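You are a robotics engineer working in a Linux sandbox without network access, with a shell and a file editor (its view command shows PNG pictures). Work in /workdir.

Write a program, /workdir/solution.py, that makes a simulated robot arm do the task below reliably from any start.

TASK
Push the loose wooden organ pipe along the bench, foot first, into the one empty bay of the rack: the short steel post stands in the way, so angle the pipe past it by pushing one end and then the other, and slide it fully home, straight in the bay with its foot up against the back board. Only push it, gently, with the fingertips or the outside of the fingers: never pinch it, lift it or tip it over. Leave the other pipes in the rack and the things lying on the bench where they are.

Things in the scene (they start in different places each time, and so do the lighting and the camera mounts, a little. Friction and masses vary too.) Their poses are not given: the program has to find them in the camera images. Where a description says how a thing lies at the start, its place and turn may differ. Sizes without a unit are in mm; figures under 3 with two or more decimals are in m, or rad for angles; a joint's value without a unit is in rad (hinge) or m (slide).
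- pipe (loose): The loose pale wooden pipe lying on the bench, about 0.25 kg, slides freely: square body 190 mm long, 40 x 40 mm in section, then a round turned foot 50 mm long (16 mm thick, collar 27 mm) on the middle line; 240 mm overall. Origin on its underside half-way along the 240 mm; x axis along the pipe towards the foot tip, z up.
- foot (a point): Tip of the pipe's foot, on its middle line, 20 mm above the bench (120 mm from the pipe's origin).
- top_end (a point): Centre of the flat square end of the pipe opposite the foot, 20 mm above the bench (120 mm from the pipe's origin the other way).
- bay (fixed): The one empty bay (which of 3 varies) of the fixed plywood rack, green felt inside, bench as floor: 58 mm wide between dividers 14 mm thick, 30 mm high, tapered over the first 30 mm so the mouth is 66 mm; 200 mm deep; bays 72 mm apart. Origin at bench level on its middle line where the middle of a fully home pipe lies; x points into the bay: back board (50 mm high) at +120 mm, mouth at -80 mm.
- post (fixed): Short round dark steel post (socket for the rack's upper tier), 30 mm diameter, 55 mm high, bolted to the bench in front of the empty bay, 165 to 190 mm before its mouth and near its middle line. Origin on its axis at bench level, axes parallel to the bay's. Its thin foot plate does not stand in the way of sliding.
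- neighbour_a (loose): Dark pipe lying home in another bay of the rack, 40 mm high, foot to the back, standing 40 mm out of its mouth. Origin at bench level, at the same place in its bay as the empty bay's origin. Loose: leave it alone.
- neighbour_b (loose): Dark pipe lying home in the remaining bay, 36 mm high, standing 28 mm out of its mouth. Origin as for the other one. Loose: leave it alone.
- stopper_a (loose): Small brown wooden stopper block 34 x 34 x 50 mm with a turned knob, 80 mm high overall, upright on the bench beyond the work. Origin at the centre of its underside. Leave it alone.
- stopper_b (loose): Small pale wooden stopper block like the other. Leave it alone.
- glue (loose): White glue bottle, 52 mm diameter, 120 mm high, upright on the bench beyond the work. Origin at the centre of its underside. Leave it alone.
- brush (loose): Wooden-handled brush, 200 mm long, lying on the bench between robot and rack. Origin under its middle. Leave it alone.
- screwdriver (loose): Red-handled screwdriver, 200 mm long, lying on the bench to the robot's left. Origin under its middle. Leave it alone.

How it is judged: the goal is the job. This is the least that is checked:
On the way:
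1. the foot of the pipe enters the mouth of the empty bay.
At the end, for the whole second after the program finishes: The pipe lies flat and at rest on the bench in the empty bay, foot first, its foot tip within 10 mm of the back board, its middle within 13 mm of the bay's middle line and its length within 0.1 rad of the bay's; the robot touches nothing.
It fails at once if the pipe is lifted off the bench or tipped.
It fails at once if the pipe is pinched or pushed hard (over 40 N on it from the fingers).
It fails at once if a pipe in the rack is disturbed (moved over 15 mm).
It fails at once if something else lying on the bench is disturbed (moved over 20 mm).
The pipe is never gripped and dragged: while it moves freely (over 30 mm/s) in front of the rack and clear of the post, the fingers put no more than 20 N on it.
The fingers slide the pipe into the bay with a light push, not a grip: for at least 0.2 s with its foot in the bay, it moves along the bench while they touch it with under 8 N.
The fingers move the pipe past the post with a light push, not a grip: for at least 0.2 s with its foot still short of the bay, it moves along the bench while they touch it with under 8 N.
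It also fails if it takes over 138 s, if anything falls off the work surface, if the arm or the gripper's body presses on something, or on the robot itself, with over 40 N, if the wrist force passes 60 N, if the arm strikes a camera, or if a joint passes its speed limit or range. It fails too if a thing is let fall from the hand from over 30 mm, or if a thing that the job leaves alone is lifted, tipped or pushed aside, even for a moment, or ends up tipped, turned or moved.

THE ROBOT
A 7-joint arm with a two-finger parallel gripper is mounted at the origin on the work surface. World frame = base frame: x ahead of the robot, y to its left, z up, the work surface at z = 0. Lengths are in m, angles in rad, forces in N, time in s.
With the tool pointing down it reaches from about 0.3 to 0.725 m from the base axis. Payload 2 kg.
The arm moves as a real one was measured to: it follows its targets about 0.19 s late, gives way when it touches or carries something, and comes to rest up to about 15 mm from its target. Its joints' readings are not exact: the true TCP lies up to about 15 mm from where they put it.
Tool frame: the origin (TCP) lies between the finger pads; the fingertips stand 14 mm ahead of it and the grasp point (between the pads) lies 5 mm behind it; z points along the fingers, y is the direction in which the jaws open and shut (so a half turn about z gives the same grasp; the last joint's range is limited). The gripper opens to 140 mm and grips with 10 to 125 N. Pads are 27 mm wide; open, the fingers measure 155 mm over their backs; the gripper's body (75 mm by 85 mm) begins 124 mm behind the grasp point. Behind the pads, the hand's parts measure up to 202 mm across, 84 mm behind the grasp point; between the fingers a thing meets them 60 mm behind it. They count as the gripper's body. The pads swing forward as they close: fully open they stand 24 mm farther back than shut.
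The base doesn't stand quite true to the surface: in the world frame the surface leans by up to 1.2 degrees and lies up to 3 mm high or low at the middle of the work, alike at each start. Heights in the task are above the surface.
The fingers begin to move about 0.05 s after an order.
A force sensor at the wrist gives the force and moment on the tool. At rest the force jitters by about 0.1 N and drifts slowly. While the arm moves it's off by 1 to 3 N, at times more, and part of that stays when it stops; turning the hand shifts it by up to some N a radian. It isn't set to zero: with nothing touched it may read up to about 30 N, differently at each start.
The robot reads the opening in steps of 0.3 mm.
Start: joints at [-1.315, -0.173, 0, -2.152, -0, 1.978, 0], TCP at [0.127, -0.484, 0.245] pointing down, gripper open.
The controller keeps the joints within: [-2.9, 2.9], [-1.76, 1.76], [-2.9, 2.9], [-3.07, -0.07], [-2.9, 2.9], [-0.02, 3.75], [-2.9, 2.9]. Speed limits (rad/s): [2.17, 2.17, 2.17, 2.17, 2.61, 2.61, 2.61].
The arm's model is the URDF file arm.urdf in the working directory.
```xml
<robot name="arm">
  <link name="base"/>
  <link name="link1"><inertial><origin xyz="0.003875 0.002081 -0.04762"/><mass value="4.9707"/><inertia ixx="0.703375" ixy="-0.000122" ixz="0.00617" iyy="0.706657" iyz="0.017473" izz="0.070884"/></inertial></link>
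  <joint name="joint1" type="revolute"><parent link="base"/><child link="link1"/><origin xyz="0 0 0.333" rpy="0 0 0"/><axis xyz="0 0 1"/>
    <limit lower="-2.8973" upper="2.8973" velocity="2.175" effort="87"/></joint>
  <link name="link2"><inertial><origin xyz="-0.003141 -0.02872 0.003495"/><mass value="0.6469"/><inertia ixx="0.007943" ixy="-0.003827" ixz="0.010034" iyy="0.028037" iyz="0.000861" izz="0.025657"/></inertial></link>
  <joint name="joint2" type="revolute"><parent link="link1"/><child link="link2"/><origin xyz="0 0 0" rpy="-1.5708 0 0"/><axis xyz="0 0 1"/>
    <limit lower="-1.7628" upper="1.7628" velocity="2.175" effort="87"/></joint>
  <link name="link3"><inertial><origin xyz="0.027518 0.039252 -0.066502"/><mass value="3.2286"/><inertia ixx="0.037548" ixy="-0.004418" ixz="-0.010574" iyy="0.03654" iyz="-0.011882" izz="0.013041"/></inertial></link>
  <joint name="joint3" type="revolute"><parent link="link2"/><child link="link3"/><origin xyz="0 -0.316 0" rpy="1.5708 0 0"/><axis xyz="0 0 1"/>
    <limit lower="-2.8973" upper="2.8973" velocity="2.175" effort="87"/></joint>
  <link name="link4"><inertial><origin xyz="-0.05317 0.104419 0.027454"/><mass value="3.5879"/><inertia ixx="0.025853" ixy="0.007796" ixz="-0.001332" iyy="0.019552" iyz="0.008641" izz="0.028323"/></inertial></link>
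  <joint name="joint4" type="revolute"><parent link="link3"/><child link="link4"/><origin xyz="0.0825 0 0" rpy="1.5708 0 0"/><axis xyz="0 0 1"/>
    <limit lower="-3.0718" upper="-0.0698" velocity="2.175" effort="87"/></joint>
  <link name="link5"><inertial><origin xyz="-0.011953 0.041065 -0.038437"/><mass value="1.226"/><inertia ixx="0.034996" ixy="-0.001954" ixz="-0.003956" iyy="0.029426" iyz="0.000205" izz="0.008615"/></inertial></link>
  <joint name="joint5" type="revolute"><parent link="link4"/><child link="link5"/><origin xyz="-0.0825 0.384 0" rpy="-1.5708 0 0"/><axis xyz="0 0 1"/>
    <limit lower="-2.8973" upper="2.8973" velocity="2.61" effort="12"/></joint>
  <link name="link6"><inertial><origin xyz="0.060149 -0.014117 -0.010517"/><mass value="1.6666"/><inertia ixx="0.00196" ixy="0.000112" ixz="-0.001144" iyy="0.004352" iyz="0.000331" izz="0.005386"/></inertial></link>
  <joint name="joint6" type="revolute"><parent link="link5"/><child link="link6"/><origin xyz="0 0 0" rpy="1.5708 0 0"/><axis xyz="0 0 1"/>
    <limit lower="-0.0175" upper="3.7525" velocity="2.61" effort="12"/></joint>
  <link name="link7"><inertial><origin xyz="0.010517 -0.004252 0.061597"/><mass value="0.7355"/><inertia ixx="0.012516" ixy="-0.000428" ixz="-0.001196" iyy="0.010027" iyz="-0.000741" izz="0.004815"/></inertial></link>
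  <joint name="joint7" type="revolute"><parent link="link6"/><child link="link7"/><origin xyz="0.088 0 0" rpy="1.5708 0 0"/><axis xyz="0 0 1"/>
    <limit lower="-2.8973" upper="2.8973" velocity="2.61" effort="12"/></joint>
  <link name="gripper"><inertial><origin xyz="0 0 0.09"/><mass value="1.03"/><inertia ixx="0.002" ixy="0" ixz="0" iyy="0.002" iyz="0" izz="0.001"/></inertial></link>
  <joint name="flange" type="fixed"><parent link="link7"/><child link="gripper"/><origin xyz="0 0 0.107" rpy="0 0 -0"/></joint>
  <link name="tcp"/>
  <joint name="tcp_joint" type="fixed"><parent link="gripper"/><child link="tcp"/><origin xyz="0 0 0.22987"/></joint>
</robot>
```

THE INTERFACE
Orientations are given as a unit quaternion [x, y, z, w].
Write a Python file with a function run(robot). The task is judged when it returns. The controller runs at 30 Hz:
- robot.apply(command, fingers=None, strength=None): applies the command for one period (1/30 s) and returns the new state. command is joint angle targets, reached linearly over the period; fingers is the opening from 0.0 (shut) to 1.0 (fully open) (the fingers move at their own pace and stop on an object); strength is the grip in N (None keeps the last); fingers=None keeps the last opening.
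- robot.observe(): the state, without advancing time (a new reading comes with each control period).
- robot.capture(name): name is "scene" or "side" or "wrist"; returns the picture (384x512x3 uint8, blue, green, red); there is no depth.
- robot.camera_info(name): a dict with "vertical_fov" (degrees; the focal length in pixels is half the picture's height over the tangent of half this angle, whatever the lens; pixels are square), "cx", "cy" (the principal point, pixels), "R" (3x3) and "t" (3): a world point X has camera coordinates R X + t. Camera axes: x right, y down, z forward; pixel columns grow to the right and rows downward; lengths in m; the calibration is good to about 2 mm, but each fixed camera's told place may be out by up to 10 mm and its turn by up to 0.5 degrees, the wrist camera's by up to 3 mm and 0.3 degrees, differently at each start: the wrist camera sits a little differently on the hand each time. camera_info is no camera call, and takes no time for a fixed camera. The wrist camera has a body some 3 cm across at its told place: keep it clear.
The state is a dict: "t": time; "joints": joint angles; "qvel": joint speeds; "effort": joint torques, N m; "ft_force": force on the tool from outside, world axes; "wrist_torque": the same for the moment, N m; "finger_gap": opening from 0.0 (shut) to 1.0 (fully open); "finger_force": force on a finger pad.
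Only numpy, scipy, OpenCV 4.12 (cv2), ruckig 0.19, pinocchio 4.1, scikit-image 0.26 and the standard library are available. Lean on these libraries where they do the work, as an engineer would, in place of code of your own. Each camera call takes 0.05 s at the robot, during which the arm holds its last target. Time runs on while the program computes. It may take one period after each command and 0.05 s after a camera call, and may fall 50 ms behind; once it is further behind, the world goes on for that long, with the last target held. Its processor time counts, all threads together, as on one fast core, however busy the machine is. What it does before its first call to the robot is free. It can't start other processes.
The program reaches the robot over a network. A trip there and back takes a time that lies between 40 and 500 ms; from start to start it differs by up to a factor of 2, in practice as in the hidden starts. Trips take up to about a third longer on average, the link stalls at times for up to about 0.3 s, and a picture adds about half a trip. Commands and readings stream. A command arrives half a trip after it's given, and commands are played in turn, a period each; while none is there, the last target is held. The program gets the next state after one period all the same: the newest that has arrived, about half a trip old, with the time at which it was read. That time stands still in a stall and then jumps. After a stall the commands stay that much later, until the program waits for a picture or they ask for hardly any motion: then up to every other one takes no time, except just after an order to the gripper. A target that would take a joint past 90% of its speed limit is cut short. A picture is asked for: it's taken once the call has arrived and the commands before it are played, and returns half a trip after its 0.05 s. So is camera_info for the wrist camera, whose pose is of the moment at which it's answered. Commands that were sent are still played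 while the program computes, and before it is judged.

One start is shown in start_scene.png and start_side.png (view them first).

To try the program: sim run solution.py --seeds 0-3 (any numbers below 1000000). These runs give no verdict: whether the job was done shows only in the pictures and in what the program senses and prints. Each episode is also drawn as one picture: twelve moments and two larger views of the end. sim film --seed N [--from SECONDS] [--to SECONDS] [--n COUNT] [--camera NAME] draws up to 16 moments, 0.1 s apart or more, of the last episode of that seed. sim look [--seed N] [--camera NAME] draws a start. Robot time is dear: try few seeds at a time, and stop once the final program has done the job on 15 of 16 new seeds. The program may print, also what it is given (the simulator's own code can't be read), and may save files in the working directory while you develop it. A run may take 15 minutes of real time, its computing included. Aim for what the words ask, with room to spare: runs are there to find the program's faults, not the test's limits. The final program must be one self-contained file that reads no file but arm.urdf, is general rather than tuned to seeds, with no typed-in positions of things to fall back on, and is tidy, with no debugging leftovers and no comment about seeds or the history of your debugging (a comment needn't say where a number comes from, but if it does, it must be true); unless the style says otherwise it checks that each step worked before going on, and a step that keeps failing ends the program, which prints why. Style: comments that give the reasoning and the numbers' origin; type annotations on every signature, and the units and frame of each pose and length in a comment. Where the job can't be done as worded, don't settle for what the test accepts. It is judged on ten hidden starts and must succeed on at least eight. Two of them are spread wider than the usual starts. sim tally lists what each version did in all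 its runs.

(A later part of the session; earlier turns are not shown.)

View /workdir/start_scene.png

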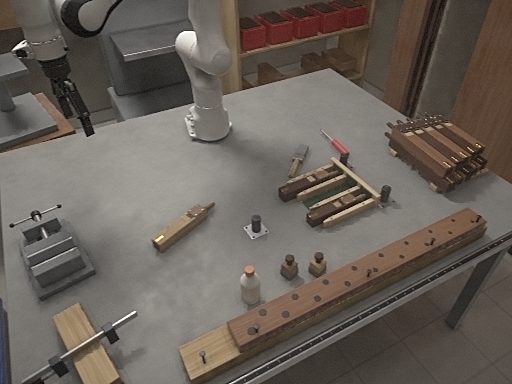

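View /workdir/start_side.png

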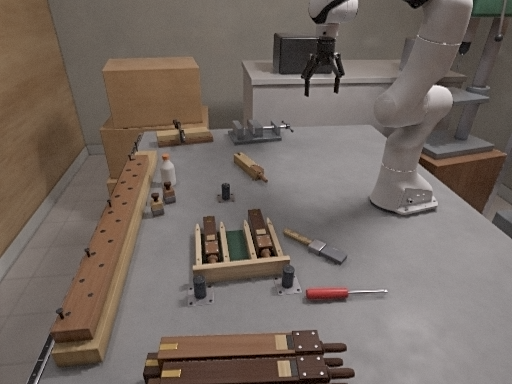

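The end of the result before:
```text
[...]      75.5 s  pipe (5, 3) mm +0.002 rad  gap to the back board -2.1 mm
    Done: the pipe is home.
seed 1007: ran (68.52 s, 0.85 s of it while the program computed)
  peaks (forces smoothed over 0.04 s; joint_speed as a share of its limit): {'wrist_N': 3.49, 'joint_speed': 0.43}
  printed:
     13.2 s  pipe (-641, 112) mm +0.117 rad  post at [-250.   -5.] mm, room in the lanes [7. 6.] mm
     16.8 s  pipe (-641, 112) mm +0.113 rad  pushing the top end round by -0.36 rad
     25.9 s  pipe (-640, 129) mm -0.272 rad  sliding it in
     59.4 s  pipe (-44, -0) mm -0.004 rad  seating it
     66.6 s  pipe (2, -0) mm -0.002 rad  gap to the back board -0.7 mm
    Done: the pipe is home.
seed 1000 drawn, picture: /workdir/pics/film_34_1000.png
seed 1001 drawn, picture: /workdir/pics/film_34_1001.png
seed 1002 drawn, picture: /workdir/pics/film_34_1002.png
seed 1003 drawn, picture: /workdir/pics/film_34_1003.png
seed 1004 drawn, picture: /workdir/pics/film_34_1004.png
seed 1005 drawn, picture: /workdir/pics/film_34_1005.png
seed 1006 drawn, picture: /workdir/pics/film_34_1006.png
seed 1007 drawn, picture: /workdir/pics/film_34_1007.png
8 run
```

```bash
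cd /workdir; sim run solution.py --seeds 1008-1015 > f2; grep -v -e 'pushing' -e sliding -e seating -e printed f2 | cut -c1-150; python3 -c "
import cv2,glob,numpy as np
F=sorted(glob.glob('pics/film_*_10[01][0-9].png'),key=lambda f:f[-8:]);print(len(F))
for k in (0,1):
  T=[]
  for f in F[8*k:8*k+8]:
    im=cv2.imread(f);a=im[60:200,70:260];b=im[510:650,970:1160]
    z=lambda x:cv2.resize(x,(305,225),interpolation=cv2.INTER_CUBIC)
    T.append(np.hstack([np.vstack([z(a),z(b)]),im[675:1125,:600]]))
  cv2.imwrite(f'm{k}.png',np.vstack([np.hstack(T[i:i+2]) for i in range(0,8,2)]))
"
```

View /workdir/m0.png

View /workdir/m1.png

```text
seed 1008: ran (70.14 s, 0.93 s of it while the program computed)
  peaks (forces smoothed over 0.04 s; joint_speed as a share of its limit): {'wrist_N': 4.41, 'joint_speed': 0.43}
     13.8 s  pipe (-457, 67) mm -0.538 rad  post at [-264.   -6.] mm, room in the lanes [7. 6.] mm
     68.1 s  pipe (-0, 0) mm +0.009 rad  gap to the back board 0.6 mm
    Done: the pipe is home.
seed 1009: ran (63.63 s, 0.84 s of it while the program computed)
  peaks (forces smoothed over 0.04 s; joint_speed as a share of its limit): {'wrist_N': 4.0, 'joint_speed': 0.43}
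     12.4 s  pipe (-361, -54) mm -0.032 rad  post at [-257.   -6.] mm, room in the lanes [7. 6.] mm
     61.7 s  pipe (3, -0) mm +0.006 rad  gap to the back board -1.2 mm
    Done: the pipe is home.
seed 1010: ran (73.74 s, 0.86 s of it while the program computed)
  peaks (forces smoothed over 0.04 s; joint_speed as a share of its limit): {'wrist_N': 4.43, 'joint_speed': 0.43}
     14.1 s  pipe (-498, 73) mm -0.741 rad  post at [-248.   10.] mm, room in the lanes [4. 7.] mm
     71.7 s  pipe (3, -0) mm -0.001 rad  gap to the back board -1.9 mm
    Done: the pipe is home.
seed 1011: ran (77.24 s, 0.92 s of it while the program computed)
  peaks (forces smoothed over 0.04 s; joint_speed as a share of its limit): {'wrist_N': 4.9, 'joint_speed': 0.43}
     13.6 s  pipe (-551, 24) mm +0.021 rad  post at [-257.    2.] mm, room in the lanes [6. 6.] mm
     75.3 s  pipe (1, 0) mm +0.004 rad  gap to the back board -0.3 mm
    Done: the pipe is home.
seed 1012: ran (72.93 s, 0.75 s of it while the program computed)
  peaks (forces smoothed over 0.04 s; joint_speed as a share of its limit): {'wrist_N': 3.59, 'joint_speed': 0.43}
     12.6 s  pipe (-511, 35) mm -0.737 rad  post at [-267.    9.] mm, room in the lanes [6. 7.] mm
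     71.0 s  pipe (1, -1) mm +0.003 rad  gap to the back board -0.3 mm
    Done: the pipe is home.
seed 1013: ran (52.92 s, 0.89 s of it while the program computed)
  peaks (forces smoothed over 0.04 s; joint_speed as a share of its limit): {'wrist_N': 4.85, 'joint_speed': 0.43}
     12.7 s  pipe (-297, 109) mm +0.460 rad  post at [-256.   -6.] mm, room in the lanes [1.] mm
     51.0 s  pipe (0, -2) mm -0.001 rad  gap to the back board 0.2 mm
    Done: the pipe is home.
seed 1014: ran (76.64 s, 0.89 s of it while the program computed)
  peaks (forces smoothed over 0.04 s; joint_speed as a share of its limit): {'wrist_N': 5.4, 'joint_speed': 0.4}
     14.4 s  pipe (-505, 86) mm +0.198 rad  post at [-246.   -1.] mm, room in the lanes [4. 4.] mm
     74.5 s  pipe (1, -0) mm -0.003 rad  gap to the back board -0.2 mm
    Done: the pipe is home.
seed 1015: ran (85.96 s, 1.07 s of it while the program computed)
  peaks (forces smoothed over 0.04 s; joint_speed as a share of its limit): {'wrist_N': 6.05, 'joint_speed': 0.43}
     13.2 s  pipe (-390, -2) mm +0.686 rad  post at [-266.    7.] mm, room in the lanes [6. 7.] mm
     84.0 s  pipe (1, -1) mm +0.004 rad  gap to the back board 0.4 mm
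    Done: the pipe is home.
seed 1008 drawn, picture: /workdir/pics/film_42_1008.png
seed 1009 drawn, picture: /workdir/pics/film_42_1009.png
seed 1010 drawn, picture: /workdir/pics/film_42_1010.png
seed 1011 drawn, picture: /workdir/pics/film_42_1011.png
seed 1012 drawn, picture: /workdir/pics/film_42_1012.png
seed 1013 drawn, picture: /workdir/pics/film_42_1013.png
seed 1014 drawn, picture: /workdir/pics/film_42_1014.png
seed 1015 drawn, picture: /workdir/pics/film_42_1015.png
8 run
16
```

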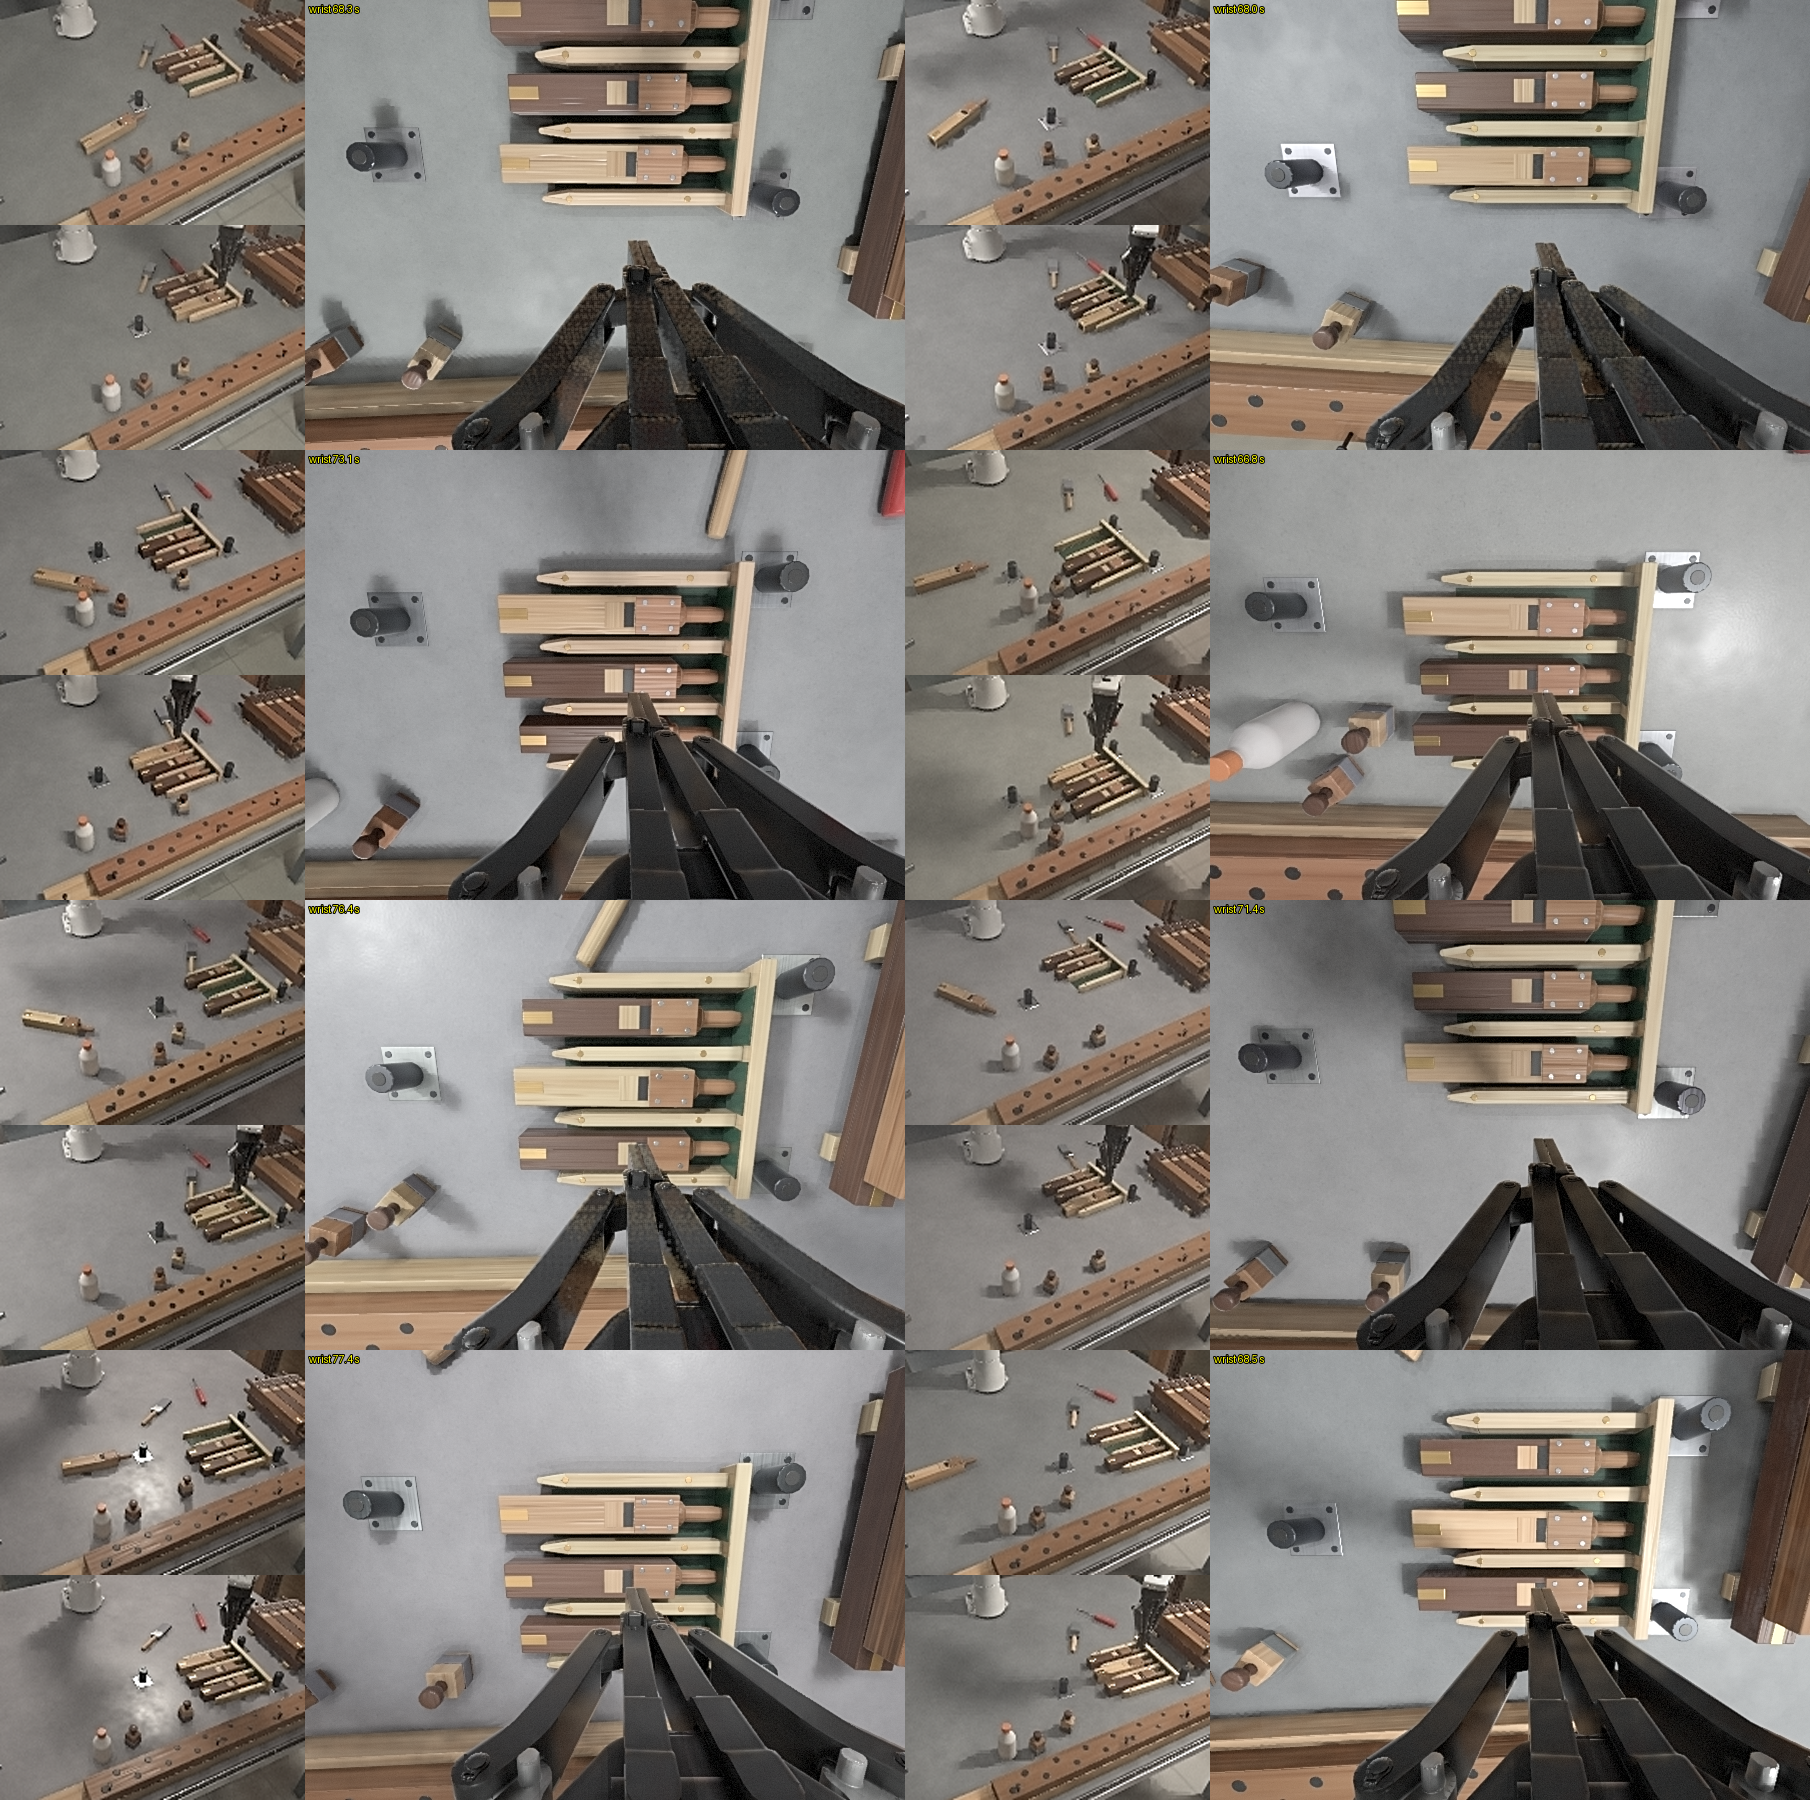

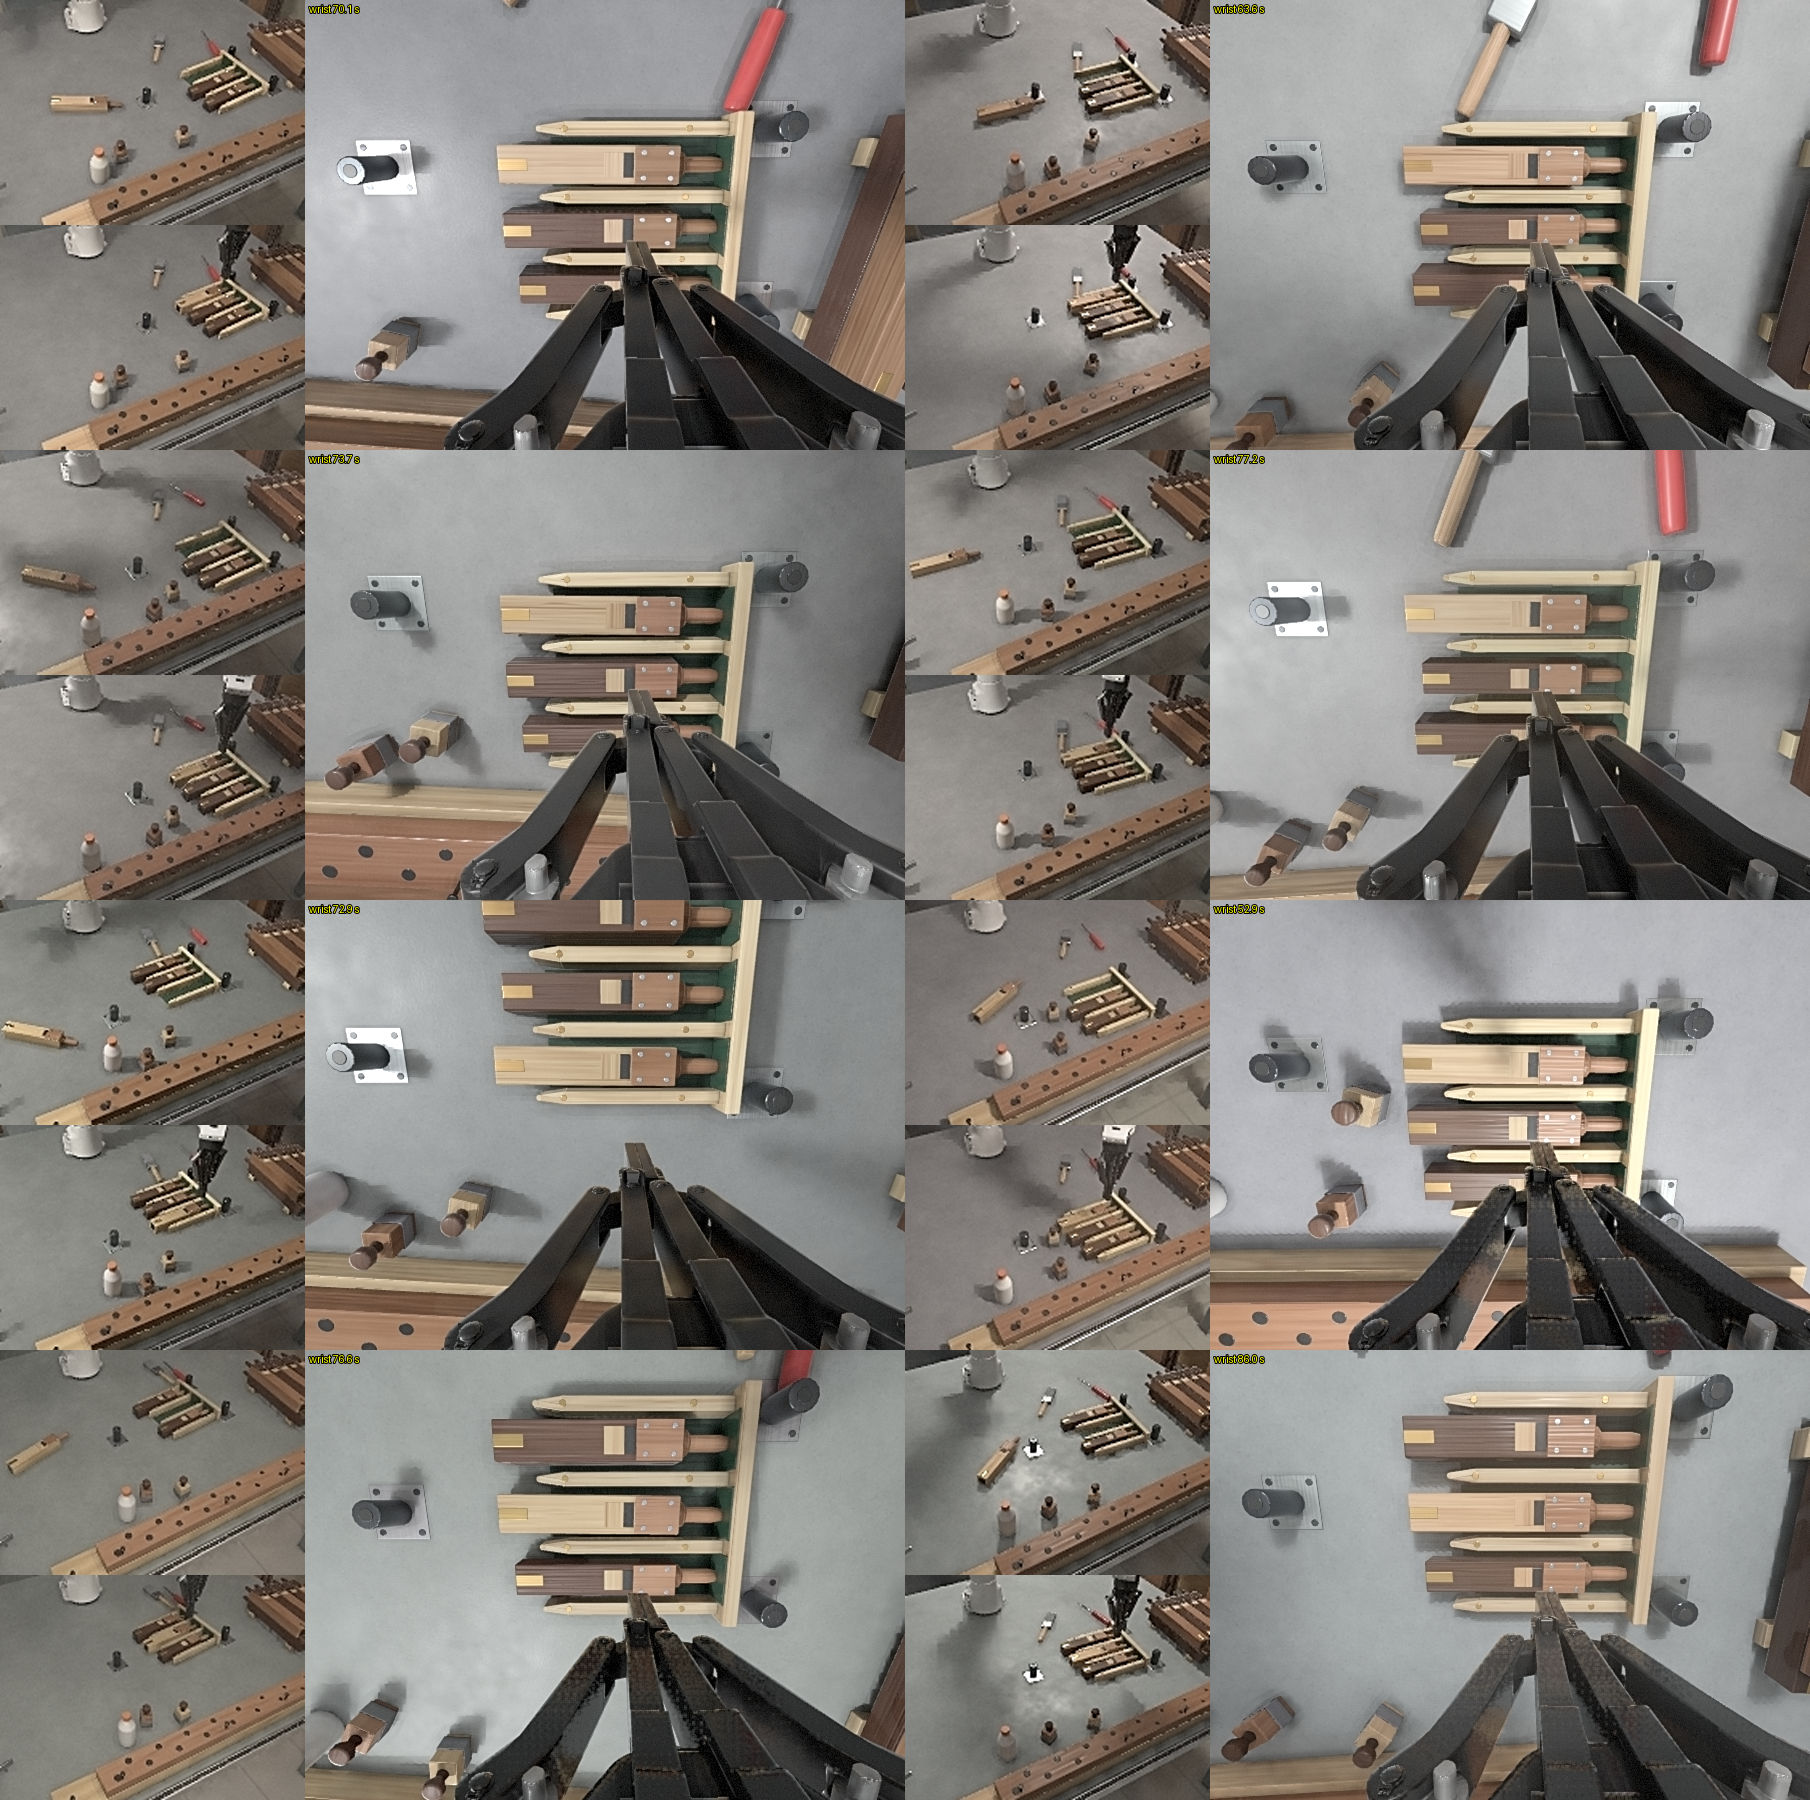

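```bash
cd /workdir; sim film --seed 1013 --from 26 --to 52 --n 12 --camera wrist | tee ff; sim film --seed 1013 --n 2 --camera scene | tee -a ff; cp $(sed -n 's/.*picture: //p' ff | head -1) m0.png;  cp $(sed -n 's/.*picture: //p' ff | tail -1) m1.png; grep -c pushing f1 f2; awk '/^seed.*ran/{if(s)print s,e; s=$2;e=""} /pushing/{e=e" "$11} END{print s,e}' f1 f2; grep -c setback f1 f2; sim tally | tail -8
```

View /workdir/m0.png

View /workdir/m1.png

```text
picture: /workdir/pics/part_0_1013.png
picture: /workdir/pics/part_1_1013.png
f1:15
f2:17
1000:  top foot
1001:  foot
1002:  top foot
1003:  top foot
1004:  foot top
1005:  foot top
1006:  top foot top
1007:  top
1008:  foot top
1009:  foot top
1010:  foot top
1011:  top foot
1012:  foot top
1013:  foot
1014:  top foot
1015:  top foot top foot
f1:0
f2:0
version 2, ex2.py: 4 runs, on seeds 2-4,6; peak wrist force 1 N, highest fall 0 mm, largest shift of a thing to be left alone 0 mm
version 3, ex3.py: 2 runs, on seeds 0-1; peak wrist force 20 N, highest fall 0 mm, largest shift of a thing to be left alone 0 mm
version 4, dev.py: 1 runs, on seeds 1; peak wrist force 4 N, highest fall 0 mm, largest shift of a thing to be left alone 0 mm
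version 5, dev.py: 4 runs, on seeds 2-4,7; peak wrist force 5 N, highest fall 0 mm, largest shift of a thing to be left alone 0 mm
version 6, dev.py: 6 runs, on seeds 8-9,13-14,26-27; peak wrist force 6 N, highest fall 0 mm, largest shift of a thing to be left alone 0 mm
version 7, dev.py: 3 runs, on seeds 10,14,61; peak wrist force 5 N, highest fall 0 mm, largest shift of a thing to be left alone 0 mm
version 8, dev.py: 4 runs, on seeds 4,14,34-35; peak wrist force 5 N, highest fall 0 mm, largest shift of a thing to be left alone 4 mm
version 9, solution.py as it stands: 16 runs, on seeds 1000-1015; peak wrist force 6 N, highest fall 0 mm, largest shift of a thing to be left alone 0 mm
```

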